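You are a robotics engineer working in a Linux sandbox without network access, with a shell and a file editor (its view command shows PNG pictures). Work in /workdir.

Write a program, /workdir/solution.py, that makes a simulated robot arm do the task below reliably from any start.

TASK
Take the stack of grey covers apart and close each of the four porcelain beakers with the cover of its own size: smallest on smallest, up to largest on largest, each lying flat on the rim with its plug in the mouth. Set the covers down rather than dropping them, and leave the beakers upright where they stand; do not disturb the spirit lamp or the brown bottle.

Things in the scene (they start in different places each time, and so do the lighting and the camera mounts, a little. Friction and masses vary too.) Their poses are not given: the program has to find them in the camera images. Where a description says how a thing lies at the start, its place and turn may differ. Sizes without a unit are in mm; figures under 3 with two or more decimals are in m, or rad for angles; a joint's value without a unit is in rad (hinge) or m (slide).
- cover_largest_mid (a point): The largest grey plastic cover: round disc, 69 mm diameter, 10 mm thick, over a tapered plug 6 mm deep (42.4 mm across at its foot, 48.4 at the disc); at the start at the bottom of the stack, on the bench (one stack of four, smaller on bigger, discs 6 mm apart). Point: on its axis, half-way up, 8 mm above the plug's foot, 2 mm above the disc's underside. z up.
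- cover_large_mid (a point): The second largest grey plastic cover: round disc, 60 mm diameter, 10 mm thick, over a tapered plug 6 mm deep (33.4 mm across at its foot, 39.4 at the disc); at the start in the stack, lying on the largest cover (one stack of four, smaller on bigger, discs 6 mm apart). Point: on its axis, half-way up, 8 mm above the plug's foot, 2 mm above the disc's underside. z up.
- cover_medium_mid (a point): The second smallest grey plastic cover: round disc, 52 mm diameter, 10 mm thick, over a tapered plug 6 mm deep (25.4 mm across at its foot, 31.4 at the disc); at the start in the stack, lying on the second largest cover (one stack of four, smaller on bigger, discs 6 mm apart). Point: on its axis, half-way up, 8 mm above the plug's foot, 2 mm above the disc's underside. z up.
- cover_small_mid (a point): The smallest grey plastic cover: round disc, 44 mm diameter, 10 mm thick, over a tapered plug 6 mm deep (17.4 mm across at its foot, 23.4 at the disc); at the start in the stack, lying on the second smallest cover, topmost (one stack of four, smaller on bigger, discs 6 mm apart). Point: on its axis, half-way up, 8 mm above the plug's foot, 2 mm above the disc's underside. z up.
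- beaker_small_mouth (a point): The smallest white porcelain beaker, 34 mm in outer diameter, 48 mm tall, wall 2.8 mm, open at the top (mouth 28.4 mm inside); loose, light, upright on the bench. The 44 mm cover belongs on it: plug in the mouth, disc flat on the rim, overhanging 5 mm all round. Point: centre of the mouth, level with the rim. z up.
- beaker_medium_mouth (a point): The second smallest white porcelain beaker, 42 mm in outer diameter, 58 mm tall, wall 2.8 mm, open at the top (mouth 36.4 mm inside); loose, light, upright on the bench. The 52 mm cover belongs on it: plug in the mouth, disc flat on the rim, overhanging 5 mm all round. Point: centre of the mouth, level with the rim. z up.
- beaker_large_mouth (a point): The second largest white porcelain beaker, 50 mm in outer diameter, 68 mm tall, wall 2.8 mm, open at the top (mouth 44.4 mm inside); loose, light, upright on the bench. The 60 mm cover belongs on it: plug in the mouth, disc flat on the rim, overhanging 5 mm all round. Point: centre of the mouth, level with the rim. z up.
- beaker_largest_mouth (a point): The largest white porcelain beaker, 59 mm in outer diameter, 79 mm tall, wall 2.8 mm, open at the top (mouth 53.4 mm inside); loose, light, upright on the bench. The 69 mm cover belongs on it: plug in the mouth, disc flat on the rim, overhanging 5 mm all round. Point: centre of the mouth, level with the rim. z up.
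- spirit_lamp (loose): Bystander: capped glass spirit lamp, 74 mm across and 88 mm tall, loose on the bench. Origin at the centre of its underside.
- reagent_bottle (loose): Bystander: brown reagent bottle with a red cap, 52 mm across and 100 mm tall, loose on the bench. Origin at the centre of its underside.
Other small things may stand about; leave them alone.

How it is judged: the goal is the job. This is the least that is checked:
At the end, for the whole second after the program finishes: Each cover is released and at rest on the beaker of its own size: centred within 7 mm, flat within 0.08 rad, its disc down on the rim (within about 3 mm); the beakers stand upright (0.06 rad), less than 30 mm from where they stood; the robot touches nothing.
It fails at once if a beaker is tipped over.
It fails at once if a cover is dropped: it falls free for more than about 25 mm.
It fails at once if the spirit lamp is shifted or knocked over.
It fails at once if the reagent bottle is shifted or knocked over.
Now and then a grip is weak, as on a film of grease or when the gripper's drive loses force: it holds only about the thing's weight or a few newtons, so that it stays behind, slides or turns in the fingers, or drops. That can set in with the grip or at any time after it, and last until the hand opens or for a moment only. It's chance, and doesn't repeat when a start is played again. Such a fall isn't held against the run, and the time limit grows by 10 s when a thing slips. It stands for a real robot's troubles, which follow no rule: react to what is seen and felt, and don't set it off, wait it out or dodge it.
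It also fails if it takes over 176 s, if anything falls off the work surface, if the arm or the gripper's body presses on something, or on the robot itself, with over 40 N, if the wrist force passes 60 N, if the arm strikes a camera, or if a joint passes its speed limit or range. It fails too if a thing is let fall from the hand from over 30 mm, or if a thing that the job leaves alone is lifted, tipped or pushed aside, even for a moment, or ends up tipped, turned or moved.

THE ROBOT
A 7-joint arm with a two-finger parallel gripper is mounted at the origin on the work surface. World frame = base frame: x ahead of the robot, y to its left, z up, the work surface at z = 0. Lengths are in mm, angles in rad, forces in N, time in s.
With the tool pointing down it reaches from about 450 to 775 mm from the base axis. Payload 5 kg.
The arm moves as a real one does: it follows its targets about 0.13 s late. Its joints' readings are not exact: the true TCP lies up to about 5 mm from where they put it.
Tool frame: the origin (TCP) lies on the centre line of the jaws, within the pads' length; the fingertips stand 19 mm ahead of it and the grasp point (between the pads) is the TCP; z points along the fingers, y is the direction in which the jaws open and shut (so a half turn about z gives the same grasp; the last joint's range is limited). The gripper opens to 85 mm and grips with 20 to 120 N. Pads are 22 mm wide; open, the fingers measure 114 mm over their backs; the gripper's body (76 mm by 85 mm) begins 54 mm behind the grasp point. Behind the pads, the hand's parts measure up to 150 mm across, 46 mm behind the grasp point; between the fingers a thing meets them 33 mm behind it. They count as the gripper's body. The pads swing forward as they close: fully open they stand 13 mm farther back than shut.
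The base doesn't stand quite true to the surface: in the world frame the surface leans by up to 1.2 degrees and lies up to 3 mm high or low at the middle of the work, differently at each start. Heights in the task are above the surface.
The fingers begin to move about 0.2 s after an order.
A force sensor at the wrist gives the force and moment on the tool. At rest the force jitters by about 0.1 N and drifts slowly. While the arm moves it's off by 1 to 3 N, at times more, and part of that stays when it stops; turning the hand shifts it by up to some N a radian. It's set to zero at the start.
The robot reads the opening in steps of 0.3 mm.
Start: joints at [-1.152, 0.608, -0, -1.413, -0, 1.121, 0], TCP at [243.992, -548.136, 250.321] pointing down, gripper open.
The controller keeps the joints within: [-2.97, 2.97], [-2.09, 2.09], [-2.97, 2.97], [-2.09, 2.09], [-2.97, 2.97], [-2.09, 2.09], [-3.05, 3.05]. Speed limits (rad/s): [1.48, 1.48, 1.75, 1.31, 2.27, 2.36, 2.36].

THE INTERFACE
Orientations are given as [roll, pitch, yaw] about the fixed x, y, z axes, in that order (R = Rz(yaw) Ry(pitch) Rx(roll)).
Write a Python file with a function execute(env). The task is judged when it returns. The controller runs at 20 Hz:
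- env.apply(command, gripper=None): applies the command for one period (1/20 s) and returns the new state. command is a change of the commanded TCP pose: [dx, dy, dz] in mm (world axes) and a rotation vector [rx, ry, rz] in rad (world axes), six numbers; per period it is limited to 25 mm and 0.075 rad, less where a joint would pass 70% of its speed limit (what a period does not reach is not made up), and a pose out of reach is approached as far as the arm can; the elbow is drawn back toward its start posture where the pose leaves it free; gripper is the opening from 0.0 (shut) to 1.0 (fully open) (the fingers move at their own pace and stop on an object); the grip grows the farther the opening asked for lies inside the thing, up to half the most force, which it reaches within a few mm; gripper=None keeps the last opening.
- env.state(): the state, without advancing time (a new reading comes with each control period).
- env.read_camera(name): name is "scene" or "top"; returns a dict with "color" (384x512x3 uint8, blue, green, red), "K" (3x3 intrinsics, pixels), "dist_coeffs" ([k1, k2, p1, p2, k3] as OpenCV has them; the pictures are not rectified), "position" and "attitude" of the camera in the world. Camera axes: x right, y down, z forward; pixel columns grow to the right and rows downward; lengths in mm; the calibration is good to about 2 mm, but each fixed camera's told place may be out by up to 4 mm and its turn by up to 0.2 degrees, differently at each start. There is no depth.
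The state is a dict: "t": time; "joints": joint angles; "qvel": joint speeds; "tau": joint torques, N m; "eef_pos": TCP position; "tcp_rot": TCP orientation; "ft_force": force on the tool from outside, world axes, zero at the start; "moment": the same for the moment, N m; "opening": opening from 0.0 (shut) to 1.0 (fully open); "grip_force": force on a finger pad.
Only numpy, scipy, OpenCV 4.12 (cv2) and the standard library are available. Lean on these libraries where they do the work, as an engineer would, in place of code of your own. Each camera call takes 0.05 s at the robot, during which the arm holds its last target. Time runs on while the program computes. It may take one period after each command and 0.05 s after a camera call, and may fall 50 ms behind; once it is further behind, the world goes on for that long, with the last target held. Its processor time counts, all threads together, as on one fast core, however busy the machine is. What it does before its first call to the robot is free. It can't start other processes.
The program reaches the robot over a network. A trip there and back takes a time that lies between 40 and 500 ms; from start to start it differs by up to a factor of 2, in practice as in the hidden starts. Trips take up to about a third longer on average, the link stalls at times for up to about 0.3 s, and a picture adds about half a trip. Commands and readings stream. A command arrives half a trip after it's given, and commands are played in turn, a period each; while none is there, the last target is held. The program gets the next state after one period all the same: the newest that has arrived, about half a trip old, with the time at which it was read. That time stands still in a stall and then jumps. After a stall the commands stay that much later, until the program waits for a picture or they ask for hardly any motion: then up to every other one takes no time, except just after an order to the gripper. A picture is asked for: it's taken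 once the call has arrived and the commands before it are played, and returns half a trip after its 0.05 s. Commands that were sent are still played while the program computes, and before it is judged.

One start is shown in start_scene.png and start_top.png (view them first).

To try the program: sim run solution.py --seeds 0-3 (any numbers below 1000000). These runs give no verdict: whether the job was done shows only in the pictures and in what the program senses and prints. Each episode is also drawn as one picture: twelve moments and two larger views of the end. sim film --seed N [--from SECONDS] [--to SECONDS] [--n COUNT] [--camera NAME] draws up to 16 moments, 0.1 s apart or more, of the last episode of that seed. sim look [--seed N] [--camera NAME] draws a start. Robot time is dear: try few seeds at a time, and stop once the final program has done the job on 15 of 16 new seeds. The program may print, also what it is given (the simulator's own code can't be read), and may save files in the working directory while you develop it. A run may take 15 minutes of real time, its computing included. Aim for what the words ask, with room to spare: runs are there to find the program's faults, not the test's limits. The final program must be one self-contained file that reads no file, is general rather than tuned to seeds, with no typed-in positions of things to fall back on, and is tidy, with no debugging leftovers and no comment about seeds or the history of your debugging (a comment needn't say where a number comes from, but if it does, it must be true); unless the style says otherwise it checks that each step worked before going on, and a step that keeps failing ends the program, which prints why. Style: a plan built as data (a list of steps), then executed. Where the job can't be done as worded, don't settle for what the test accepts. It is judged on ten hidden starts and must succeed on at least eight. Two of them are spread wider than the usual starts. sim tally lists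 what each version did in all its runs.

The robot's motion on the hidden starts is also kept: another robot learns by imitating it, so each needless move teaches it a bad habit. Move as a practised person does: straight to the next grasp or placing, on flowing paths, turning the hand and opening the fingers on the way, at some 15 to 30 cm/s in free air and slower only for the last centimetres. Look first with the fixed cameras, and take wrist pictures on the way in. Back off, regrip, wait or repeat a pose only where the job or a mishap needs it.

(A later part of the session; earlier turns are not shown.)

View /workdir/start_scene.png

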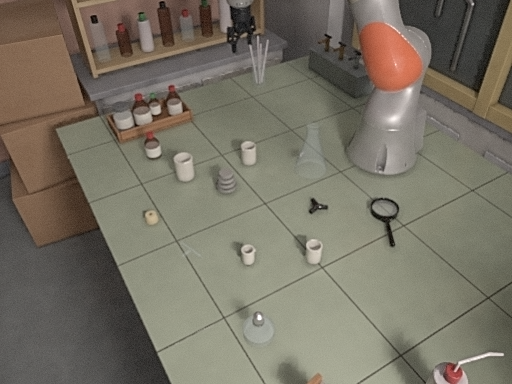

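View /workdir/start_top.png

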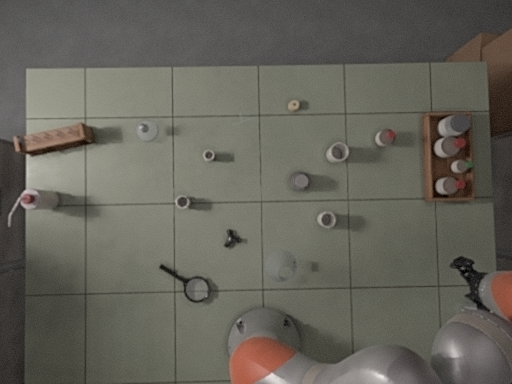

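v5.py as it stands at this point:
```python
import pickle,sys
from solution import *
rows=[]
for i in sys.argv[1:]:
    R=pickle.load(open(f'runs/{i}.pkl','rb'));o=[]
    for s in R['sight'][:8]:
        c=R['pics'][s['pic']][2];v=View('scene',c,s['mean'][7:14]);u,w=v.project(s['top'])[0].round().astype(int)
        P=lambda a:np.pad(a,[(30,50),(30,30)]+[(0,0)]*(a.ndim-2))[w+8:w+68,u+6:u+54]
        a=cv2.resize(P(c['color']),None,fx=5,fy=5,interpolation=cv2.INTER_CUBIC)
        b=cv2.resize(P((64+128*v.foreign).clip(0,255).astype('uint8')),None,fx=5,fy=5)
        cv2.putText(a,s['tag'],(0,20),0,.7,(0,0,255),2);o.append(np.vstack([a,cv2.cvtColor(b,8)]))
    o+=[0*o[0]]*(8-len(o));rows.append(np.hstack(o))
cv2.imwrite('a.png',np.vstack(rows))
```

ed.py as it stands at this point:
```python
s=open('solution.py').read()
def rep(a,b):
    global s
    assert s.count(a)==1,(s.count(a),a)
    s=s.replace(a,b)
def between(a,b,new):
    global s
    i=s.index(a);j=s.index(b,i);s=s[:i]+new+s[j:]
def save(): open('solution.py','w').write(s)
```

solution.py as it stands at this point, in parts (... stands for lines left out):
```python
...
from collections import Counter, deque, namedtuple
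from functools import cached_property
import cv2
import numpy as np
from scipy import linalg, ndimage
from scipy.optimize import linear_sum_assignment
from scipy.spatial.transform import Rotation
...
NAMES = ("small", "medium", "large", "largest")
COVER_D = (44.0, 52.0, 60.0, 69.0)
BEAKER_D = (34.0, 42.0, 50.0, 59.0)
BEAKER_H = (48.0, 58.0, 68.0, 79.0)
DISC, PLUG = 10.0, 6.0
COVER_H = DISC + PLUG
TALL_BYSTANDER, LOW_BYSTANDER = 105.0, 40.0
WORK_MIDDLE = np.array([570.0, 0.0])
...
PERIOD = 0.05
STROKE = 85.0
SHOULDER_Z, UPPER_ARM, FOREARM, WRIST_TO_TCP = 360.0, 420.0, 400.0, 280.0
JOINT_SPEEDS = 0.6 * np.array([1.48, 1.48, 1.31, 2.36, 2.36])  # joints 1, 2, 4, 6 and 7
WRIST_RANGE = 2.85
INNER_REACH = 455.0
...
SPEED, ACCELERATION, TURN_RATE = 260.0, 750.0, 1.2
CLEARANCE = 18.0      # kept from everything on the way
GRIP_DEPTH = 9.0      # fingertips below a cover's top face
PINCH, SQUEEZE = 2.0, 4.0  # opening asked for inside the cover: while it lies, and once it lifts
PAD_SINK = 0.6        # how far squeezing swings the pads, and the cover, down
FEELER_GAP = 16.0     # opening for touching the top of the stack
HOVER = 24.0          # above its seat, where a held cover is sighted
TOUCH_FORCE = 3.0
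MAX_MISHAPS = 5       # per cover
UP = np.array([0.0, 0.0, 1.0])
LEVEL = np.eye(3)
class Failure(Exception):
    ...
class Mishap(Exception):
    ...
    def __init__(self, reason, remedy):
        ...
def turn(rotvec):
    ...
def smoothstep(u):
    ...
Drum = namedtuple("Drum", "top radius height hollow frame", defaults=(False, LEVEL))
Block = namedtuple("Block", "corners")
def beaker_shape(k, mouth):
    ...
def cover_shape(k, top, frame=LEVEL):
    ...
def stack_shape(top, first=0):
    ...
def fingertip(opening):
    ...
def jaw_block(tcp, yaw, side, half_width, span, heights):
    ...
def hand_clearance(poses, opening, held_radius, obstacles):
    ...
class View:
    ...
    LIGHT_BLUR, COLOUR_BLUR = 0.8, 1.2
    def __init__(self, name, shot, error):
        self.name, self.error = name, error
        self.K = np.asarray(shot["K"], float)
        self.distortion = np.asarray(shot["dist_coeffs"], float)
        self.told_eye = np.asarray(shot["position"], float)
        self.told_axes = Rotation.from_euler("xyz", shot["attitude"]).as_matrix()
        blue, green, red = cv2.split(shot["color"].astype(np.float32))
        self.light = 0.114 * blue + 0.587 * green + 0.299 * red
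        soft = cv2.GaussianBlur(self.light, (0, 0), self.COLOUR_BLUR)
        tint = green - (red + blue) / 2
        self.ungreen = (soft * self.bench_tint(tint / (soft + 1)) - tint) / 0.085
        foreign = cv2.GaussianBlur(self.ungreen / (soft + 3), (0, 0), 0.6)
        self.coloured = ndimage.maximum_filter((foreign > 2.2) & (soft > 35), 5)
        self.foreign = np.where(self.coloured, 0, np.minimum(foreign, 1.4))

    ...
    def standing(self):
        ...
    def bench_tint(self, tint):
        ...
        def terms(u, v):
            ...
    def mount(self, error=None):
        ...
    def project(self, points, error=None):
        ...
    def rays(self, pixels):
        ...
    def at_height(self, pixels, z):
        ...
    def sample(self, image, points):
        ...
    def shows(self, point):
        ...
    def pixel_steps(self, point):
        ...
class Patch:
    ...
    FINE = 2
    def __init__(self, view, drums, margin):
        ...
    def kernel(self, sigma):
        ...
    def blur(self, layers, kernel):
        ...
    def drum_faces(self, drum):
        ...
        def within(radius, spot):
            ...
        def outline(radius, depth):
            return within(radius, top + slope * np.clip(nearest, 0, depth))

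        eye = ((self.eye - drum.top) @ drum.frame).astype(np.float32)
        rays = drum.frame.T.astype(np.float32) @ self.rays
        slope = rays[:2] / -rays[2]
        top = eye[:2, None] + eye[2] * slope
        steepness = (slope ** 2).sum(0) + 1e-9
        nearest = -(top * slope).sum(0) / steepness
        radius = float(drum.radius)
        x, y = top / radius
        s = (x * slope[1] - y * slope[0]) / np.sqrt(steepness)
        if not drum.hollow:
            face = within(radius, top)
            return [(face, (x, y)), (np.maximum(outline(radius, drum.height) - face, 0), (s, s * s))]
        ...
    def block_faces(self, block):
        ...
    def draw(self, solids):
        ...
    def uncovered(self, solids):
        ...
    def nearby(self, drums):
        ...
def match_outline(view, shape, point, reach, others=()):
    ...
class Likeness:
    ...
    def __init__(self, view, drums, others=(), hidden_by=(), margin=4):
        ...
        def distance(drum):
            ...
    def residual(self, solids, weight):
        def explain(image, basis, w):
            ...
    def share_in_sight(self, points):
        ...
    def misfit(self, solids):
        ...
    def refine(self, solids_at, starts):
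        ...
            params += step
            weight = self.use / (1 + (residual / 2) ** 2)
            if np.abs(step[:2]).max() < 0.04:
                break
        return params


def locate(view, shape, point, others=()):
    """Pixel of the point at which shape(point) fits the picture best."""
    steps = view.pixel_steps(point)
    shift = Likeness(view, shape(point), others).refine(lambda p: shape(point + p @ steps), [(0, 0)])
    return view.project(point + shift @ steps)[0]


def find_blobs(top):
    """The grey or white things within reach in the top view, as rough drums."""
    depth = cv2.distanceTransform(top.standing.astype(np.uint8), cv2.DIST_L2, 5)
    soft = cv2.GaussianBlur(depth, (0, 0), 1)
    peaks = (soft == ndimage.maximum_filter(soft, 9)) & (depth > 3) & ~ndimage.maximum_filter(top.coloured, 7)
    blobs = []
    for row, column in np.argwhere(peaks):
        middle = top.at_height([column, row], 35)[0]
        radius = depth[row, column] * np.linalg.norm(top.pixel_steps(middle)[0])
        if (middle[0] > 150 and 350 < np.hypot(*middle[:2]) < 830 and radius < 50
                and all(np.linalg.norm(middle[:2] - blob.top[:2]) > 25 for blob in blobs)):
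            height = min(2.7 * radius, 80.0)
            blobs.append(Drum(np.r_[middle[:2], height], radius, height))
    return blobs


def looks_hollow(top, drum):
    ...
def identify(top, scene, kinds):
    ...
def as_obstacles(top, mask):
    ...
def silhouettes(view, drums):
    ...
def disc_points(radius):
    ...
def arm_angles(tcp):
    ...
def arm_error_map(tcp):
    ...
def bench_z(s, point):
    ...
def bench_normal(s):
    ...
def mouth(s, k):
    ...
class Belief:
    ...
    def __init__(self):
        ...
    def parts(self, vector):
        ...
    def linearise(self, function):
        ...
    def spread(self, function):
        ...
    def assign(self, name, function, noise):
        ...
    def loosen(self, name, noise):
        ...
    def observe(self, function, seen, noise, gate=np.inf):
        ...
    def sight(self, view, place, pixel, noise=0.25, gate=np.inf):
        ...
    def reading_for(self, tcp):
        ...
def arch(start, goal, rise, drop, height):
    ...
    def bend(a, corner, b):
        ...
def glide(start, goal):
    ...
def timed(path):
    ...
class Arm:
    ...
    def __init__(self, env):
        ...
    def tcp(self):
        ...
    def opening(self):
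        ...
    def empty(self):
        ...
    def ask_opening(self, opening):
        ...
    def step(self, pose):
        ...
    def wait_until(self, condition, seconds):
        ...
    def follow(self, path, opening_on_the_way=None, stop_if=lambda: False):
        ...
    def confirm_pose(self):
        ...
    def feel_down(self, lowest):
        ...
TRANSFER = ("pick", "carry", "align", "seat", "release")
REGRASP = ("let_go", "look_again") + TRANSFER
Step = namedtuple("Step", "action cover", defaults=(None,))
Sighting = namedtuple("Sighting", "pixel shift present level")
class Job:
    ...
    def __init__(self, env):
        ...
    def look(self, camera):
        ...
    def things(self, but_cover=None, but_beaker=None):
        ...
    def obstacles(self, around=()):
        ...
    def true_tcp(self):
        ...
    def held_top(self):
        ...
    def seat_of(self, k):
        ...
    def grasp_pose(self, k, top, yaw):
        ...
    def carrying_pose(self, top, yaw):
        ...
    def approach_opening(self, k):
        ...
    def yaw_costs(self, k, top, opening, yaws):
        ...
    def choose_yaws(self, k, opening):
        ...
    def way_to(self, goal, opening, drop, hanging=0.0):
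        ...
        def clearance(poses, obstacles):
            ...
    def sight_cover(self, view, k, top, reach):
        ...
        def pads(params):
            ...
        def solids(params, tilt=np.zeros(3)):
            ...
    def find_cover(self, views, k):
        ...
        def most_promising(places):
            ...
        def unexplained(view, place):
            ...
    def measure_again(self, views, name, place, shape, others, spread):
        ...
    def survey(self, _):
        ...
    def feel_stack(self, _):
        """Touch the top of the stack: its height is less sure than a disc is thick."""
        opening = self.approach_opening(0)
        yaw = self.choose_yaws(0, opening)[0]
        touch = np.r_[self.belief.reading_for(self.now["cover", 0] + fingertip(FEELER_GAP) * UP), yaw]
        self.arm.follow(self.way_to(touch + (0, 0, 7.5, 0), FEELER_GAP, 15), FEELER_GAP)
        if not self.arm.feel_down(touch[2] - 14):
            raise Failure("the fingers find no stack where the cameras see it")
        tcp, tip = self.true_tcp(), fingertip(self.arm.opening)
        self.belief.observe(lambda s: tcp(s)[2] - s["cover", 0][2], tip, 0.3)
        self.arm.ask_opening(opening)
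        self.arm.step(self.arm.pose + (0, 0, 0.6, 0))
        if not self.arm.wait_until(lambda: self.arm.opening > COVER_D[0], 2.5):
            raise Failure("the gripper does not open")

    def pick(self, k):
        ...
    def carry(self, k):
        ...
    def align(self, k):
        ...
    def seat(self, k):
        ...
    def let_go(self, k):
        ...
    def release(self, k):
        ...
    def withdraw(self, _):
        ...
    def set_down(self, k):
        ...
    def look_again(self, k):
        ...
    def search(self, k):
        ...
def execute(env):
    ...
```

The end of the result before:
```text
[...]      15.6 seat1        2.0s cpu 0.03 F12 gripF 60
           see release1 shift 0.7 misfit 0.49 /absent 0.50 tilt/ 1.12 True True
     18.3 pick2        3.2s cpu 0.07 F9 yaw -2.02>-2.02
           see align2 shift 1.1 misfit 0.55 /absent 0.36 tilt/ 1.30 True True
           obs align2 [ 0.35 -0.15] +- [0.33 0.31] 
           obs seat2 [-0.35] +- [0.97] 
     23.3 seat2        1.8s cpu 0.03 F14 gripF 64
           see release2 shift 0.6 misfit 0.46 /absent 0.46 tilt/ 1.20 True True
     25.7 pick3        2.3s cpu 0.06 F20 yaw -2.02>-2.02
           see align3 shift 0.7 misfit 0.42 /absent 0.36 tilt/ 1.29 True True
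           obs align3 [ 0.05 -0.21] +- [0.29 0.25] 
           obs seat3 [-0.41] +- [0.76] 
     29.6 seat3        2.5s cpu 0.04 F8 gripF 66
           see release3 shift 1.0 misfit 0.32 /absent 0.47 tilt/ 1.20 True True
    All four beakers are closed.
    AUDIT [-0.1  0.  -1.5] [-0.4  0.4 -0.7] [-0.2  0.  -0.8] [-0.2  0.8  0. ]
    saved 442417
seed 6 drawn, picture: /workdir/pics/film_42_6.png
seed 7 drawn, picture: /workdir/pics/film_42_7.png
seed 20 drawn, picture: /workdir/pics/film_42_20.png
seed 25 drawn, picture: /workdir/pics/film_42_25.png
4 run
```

```bash
cd /workdir; cat > t6.py <<'E'
import pickle,solution
from solution import *
np.set_printoptions(precision=2,suppress=True,linewidth=200)
d=pickle.load(open('data/s_427304.pkl','rb'))
top,scene=[View(n,d[n][0],np.zeros(7)) for n in('top','scene')]
kinds = [(f"{NAMES[k]} beaker", lambda p, k=k: beaker_shape(k, p), BEAKER_H[k], BEAKER_H[k] / 2) for k in range(4)] + [("stack of covers", stack_shape, 4 * COVER_H, 20)]
pl=identify(top,scene,kinds);o=[]
for p,k in zip(pl,kinds): print(scene.project(p[1])-scene.project(p[0]),locate(scene,k[1],p[1])-scene.project(p[0]),locate(top,k[1],p[0])-top.project(p[0]))
print(match_outline(top,stack_shape,pl[4][0],2),match_outline(scene,stack_shape,pl[4][0],7),looks_hollow(top,stack_shape(pl[4][0])[-1]))
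for v,p in zip((top,scene),pl[4]):
    u,w=v.project(p)[0].round().astype(int);W=np.s_[w-22:w+28,u-25:u+25]
    for a in (d[v.name][0]['color'],cv2.cvtColor((64+128*v.foreign).clip(0,255).astype('uint8'),8)):
        a=cv2.resize(a[W],None,fx=8,fy=8,interpolation=cv2.INTER_CUBIC)
        for dr in stack_shape(p):
            for q in v.project(dr.top+dr.radius*np.array([[np.cos(t),np.sin(t),0] for t in np.arange(0,6.3,.2)])): cv2.circle(a,tuple(((q-(u-25,w-22)+.5)*8).astype(int)),1,(0,0,255))
        o.append(a)
cv2.imwrite('b.png',np.hstack(o))
E
python3 t6.py; python3 v5.py 471182 398553 427304
```

View /workdir/b.png

View /workdir/a.png

```text
[[-0.  1.]] [[-0.41  1.2 ]] [[0.03 0.05]]
[[ 1. -2.]] [[ 0.75 -1.35]] [[-0.32  0.2 ]]
[[ 2. -2.]] [[ 1.17 -1.13]] [[0.07 1.04]]
[[1. 0.]] [[0.5  0.44]] [[-0.23  0.02]]
[[2. 1.]] [[1.12 1.12]] [[-0.68 -0.15]]
(array([ 495.54, -459.75,   64.28]), np.float32(0.027143002)) (array([ 490.43, -453.81,   61.35]), np.float32(0.36682397)) False
```

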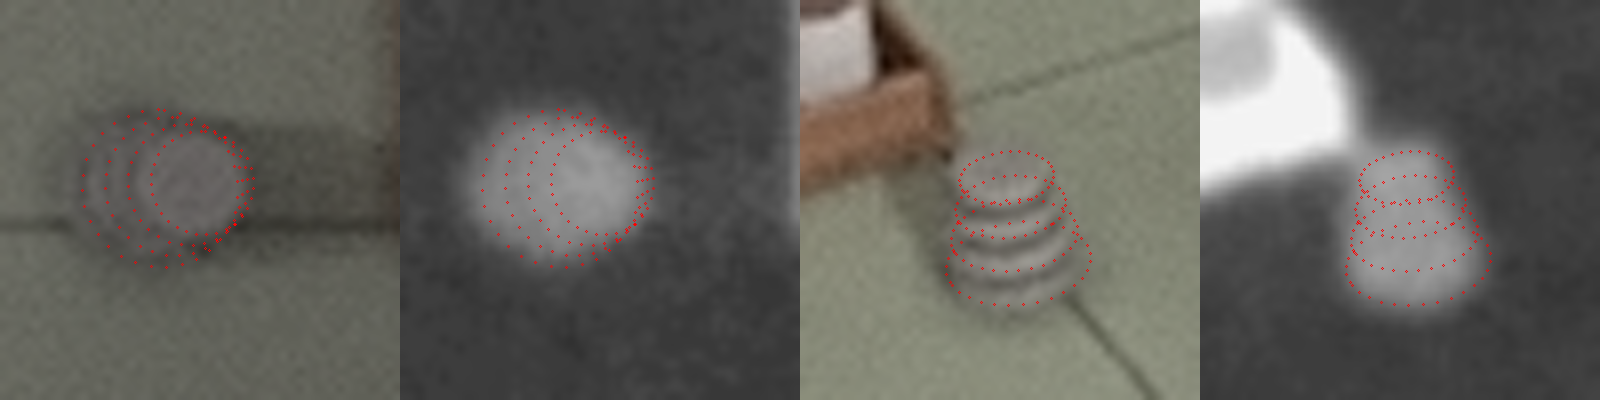

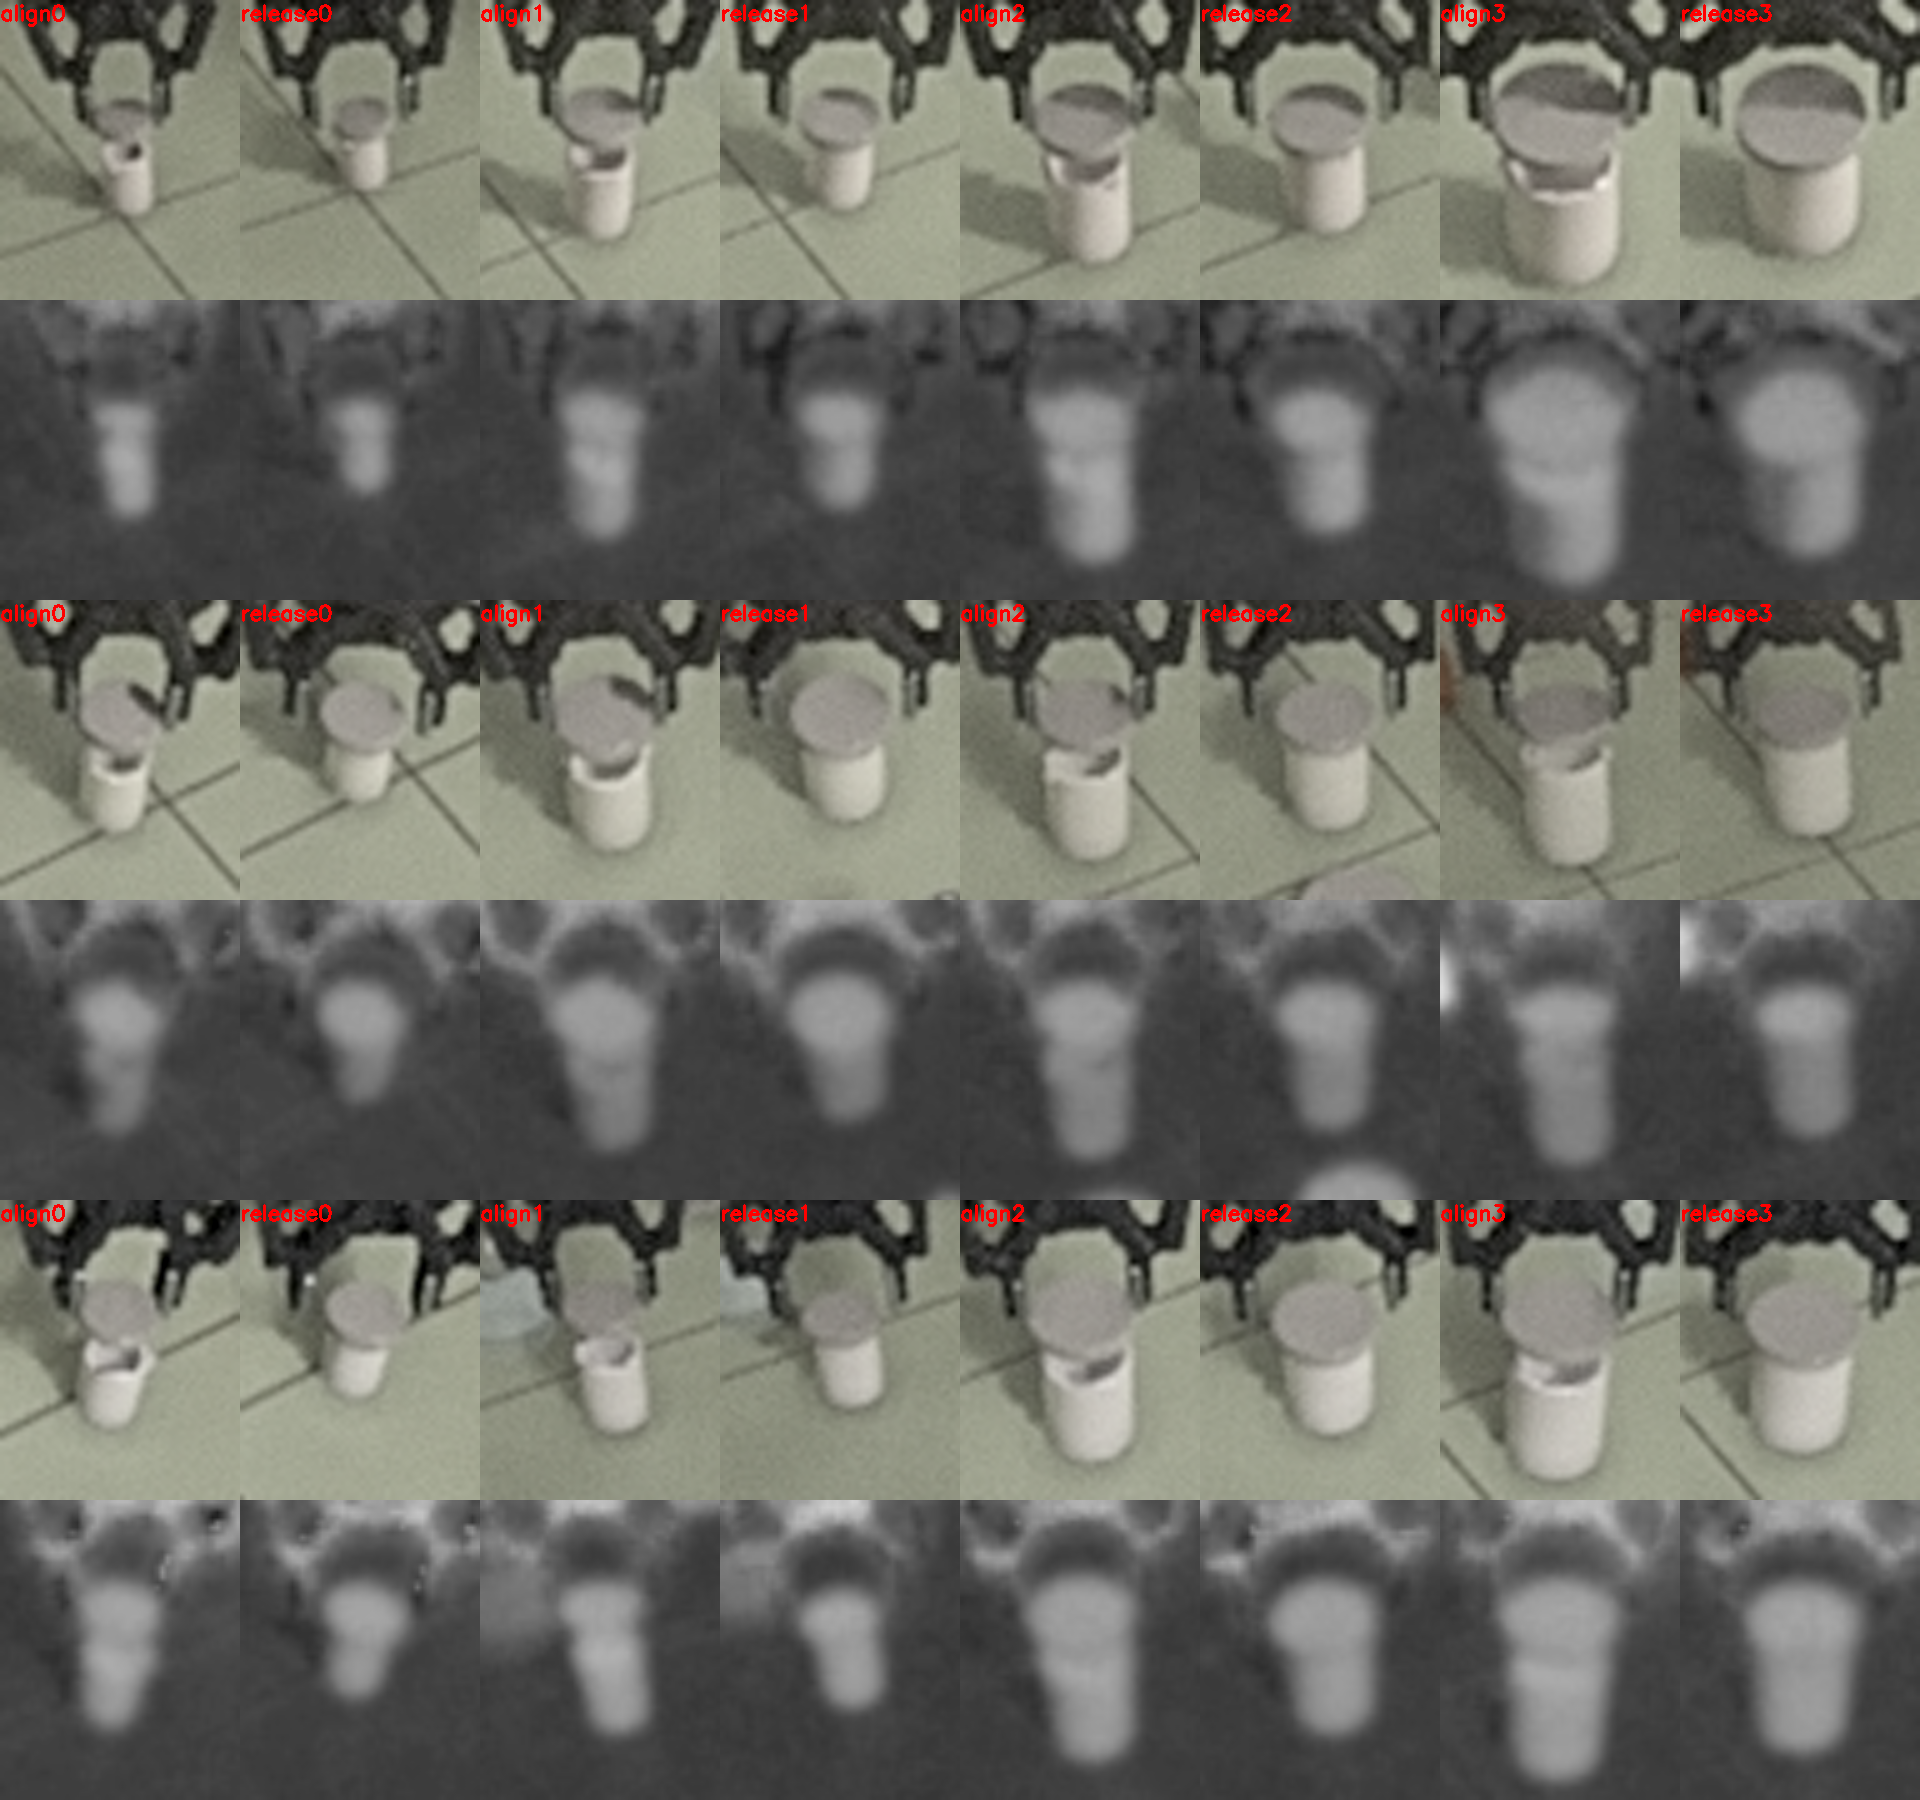

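```bash
cd /workdir; python3 - <<'E'
from ed import *
rep("ndimage.maximum_filter((foreign > 2.2) & (soft > 35), 5)","ndimage.maximum_filter(cv2.blur(red - green, (3, 3)) > 0.15 * soft + 3, 5)")
between("def locate(","def find_blobs",'''def locate(view, shape, point, others=()):
    """Pixel of the point at which shape(point) fits the picture best."""
    def solids(shift):
        return shape(point + shift @ steps)

    steps = view.pixel_steps(point)
    # A stack also fits fairly well one disc too high or too low, so those places are tried too.
    pitch = (view.project(point + COVER_H * UP) - view.project(point))[0]
    starts = [0 * pitch] if shape(point)[-1].hollow or np.linalg.norm(pitch) < 2 else [0 * pitch, pitch, -pitch]
    likeness = Likeness(view, shape(point), others, margin=4 + np.abs(starts).max())
    shift = min((likeness.refine(solids, [start]) for start in starts), key=lambda p: likeness.misfit(solids(p)))
    return view.project(point + shift @ steps)[0]


''')
rep('''        self.arm.follow(self.way_to(touch + (0, 0, 7.5, 0), FEELER_GAP, 15), FEELER_GAP)
''','''        errors = arm_error_map(touch[:3])
        doubt = self.belief.spread(lambda s: (s["cover", 0] - errors @ s["arm"])[2])[0]
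        self.arm.follow(self.way_to(touch + (0, 0, 3 * doubt, 0), FEELER_GAP, 15), FEELER_GAP)
''')
save()
E
cat > t7.py <<'E'
import pickle,glob,solution,sys,types
from solution import *
np.set_printoptions(precision=2,suppress=True,linewidth=200)
MIS=[];_mf=Likeness.misfit
def mf(self,s):
    r=_mf(self,s); MIS.append(r); return r
Likeness.misfit=mf
class E:
    def __init__(s,st): s.st=st
    def state(s): return s.st
def q(s,pic,top=None,held='same',k=None):
    j=Job(E(s['state']));j.belief.mean[:]=s['mean'];j.arm.pose=s['pose'];j.held=s['held'] if held=='same' else held;j.scene_eye=s['eye']
    v=View('scene',pic,j.now['scene']);r=j.sight_cover(v,s['k'],s['top'] if top is None else top(j),s['reach'])
    n=4 if j.held==s['k'] else 8;lv=MIS[-n-2]
    return [np.linalg.norm(r.shift),lv/MIS[-1],min(MIS[-n-1:-1])/lv,r.present,r.level]
out={}
for f in sorted(glob.glob('runs/*.pkl')):
    R=pickle.load(open(f,'rb'));S=R['sight']
    if not S or 'reach' not in S[0] or 'eye' not in S[0] or '427304' in f: continue
    if f[5:11] in('407490','428689','436143','416709') and S[0]['reach'][1]!=3: continue
    first=[p[2] for p in R['pics'] if p[1]=='scene'][0]
    for s in S:
        t=s['tag'][:-1]
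        if t not in('align','release'):continue
        out.setdefault(t,[]).append(q(s,R['pics'][s['pic']][2]))
        out.setdefault(t+' absent',[]).append(q(s,first))
        if t=='align':
            s=dict(s,reach=(3,3))
            try: out.setdefault('stack absent',[]).append(q(s,R['pics'][s['pic']][2],lambda j:j.now['cover',s['k']].copy(),None))
            except AttributeError: pass
            if s['k']==0: out.setdefault('stack present',[]).append(q(s,first,lambda j:j.now['cover',0].copy(),None))
for k,v in out.items():
    v=np.array(v,float);print(k,len(v),'present',v[:,3].mean().round(2),'level',v[:,4].mean().round(2),'| shift',np.percentile(v[:,0],[0,50,90,100]),'absent',np.percentile(v[:,1],[0,10,50,90,100]),'tilt',np.percentile(v[:,2],[0,10,50,100]))
E
export OPENBLAS_NUM_THREADS=1; python3 t6.py; python3 t4.py | cut -c1-90; python3 t7.py; cp solution.py /tmp/s.py
sed -i 's/return \[(face, (x, y)), (np.maximum(outline/return [(face, (x, y, x * x, x * y, y * y, y ** 3)), (np.maximum(outline/' solution.py; python3 t7.py
```

```text
[[-0.  1.]] [[-0.41  1.2 ]] [[0.03 0.05]]
[[ 1. -2.]] [[ 0.75 -1.35]] [[-0.32  0.2 ]]
[[ 2. -2.]] [[ 1.17 -1.13]] [[0.07 1.04]]
[[1. 0.]] [[0.5  0.44]] [[-0.23  0.02]]
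[[ 1. -1.]] [[ 0.67 -0.82]] [[-0.68 -0.15]]
(array([ 495.54, -459.75,   64.28]), np.float32(0.027143002)) (array([ 490.94, -460.08,   66.86]), np.float32(0.015249312)) False
data/s0.pkl [0.05 0.1  0.12 0.08 0.03] margin [0.2  0.2  0.2  0.25 0.39] 0.30 [663, 689, 5
data/s1.pkl [0.07 0.06 0.05 0.04 0.04] margin [0.26 0.18 0.18 0.23 0.42] 0.30 [626, 552, 4
data/s2.pkl [0.05 0.05 0.06 0.04 0.04] margin [0.17 0.17 0.17 0.24 0.5 ] 0.30 [451, 579, 6
data/s3.pkl [0.06 0.06 0.04 0.05 0.03] margin [0.17 0.17 0.22 0.23 0.44] 0.31 [559, 582, 5
data/s4.pkl [0.05 0.04 0.06 0.08 0.04] margin [0.19 0.19 0.2  0.22 0.49] 0.32 [476, 715, 5
data/s5.pkl [0.04 0.04 0.06 0.05 0.04] margin [0.2  0.16 0.16 0.28 0.24] 0.27 [476, 511, 6
data/s6.pkl [0.05 0.08 0.07 0.14 0.13] margin [0.19 0.17 0.17 0.44 0.43] 0.30 [565, 433, 6
data/s7.pkl [0.16 0.12 0.06 0.05 0.05] margin [0.22 0.23 0.23 0.23 0.62] 0.27 [588, 724, 5
data/s_402341.pkl [0.05 0.06 0.05 0.06 0.08] margin [0.25 0.19 0.18 0.18 0.31] 0.29 [647, 
data/s_408074.pkl [0.05 0.04 0.04 0.06 0.04] margin [0.21 0.18 0.18 0.18 0.44] 0.28 [711, 
data/s_408934.pkl [0.05 0.05 0.05 0.05 0.04] margin [0.17 0.17 0.2  0.2  0.34] 0.29 [488, 
data/s_412853.pkl [0.04 0.06 0.07 0.04 0.07] margin [0.23 0.17 0.17 0.29 0.42] 0.29 [641, 
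data/s_413290.pkl [0.06 0.05 0.06 0.05 0.05] margin [0.2  0.18 0.18 0.24 0.4 ] 0.25 [512, 
data/s_417194.pkl [0.05 0.05 0.08 0.05 0.05] margin [0.23 0.14 0.14 0.48 0.14] 0.31 [621, 
data/s_424560.pkl [0.06 0.06 0.06 0.05 0.08] margin [0.24 0.17 0.17 0.2  0.39] 0.29 [695, 
data/s_427304.pkl [0.06 0.04 0.07 0.05 0.04] margin [0.25 0.17 0.17 0.24 0.42] 0.24 [486, 
data/s_427499.pkl [0.06 0.06 0.05 0.04 0.03] margin [0.25 0.19 0.19 0.25 0.44] 0.27 [545, 
data/s_427809.pkl [0.05 0.1  0.06 0.08 0.05] margin [0.16 0.16 0.23 0.23 0.46] 0.27 [638, 
data/s_429436.pkl [0.15 0.07 0.11 0.16 0.07] margin [0.22 0.22 0.21 0.21 0.43] 0.31 [497, 
data/s_430329.pkl [0.05 0.05 0.06 0.05 0.04] margin [0.2  0.14 0.14 0.26 0.42] 0.29 [542, 
data/s_440632.pkl [0.05 0.05 0.03 0.05 0.03] margin [0.26 0.16 0.16 0.25 0.22] 0.30 [552, 
data/s_442417.pkl [0.1  0.1  0.08 0.05 0.05] margin [0.23 0.23 0.27 0.27 0.32] 0.31 [653, 
data/s_444961.pkl [0.1  0.03 0.08 0.08 0.04] margin [0.27 0.19 0.19 0.23 0.36] 0.29 [589, 
data/s_452584.pkl [0.05 0.09 0.05 0.1  0.04] margin [0.15 0.15 0.24 0.42 0.42] 0.31 [427, 
data/s_455254.pkl [0.06 0.06 0.04 0.05 0.03] margin [0.16 0.16 0.24 0.24 0.42] 0.33 [487, 
data/s_464002.pkl [0.05 0.05 0.04 0.05 0.05] margin [0.21 0.16 0.16 0.18 0.6 ] 0.31 [643, 
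data/s_468558.pkl [0.08 0.04 0.08 0.04 0.06] margin [0.23 0.19 0.19 0.23 0.36] 0.29 [629, 
data/s_469455.pkl [0.07 0.04 0.09 0.07 0.05] margin [0.18 0.18 0.31 0.31 0.45] 0.31 [628, 
align 36 present 1.0 level 1.0 | shift [0.16 1.74 4.43 5.55] absent [0.36 0.37 0.45 0.61 0.71] tilt [0.96 1.02 1.16 1.3 ]
align absent 36 present 0.0 level 0.5 | shift [ 5.31 14.55 18.9  20.85] absent [0.85 0.95 1.15 1.79 2.36] tilt [0.47 0.57 0.86 1.04]
stack absent 36 present 0.22 level 1.0 | shift [ 0.47 10.32 17.29 22.11] absent [0.72 0.78 0.92 0.98 1.03] tilt [0.94 0.98 0.99 1.08]
stack present 9 present 1.0 level 1.0 | shift [0.08 0.69 2.41 4.34] absent [0.46 0.46 0.53 0.6  0.63] tilt [1.04 1.04 1.09 1.17]
release 36 present 0.97 level 1.0 | shift [0.1  0.85 1.53 2.09] absent [0.46 0.49 0.58 0.73 0.88] tilt [1.02 1.05 1.12 1.3 ]
release absent 36 present 0.0 level 0.08 | shift [ 5.03  8.51  9.67 10.17] absent [1.3  1.5  1.74 2.26 2.38] tilt [0.55 0.66 0.76 0.94]
align 36 present 1.0 level 1.0 | shift [0.03 1.9  4.37 5.44] absent [0.34 0.36 0.43 0.53 0.68] tilt [1.03 1.05 1.18 1.31]
align absent 36 present 0.0 level 0.44 | shift [ 5.19 14.42 18.12 20.26] absent [0.87 0.96 1.14 1.97 3.13] tilt [0.41 0.54 0.86 1.03]
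stack absent 36 present 0.22 level 1.0 | shift [ 0.51 10.16 17.89 23.2 ] absent [0.71 0.81 0.92 0.98 1.02] tilt [0.94 0.97 0.99 1.06]
stack present 9 present 1.0 level 1.0 | shift [0.37 0.79 2.39 4.38] absent [0.46 0.46 0.57 0.63 0.64] tilt [1.04 1.05 1.08 1.16]
release 36 present 1.0 level 1.0 | shift [0.24 0.96 1.96 2.32] absent [0.44 0.48 0.57 0.67 0.78] tilt [1.01 1.07 1.13 1.26]
release absent 36 present 0.0 level 0.14 | shift [ 0.61  6.82 10.09 10.79] absent [1.18 1.34 1.7  2.19 2.65] tilt [0.5  0.62 0.74 0.94]
```

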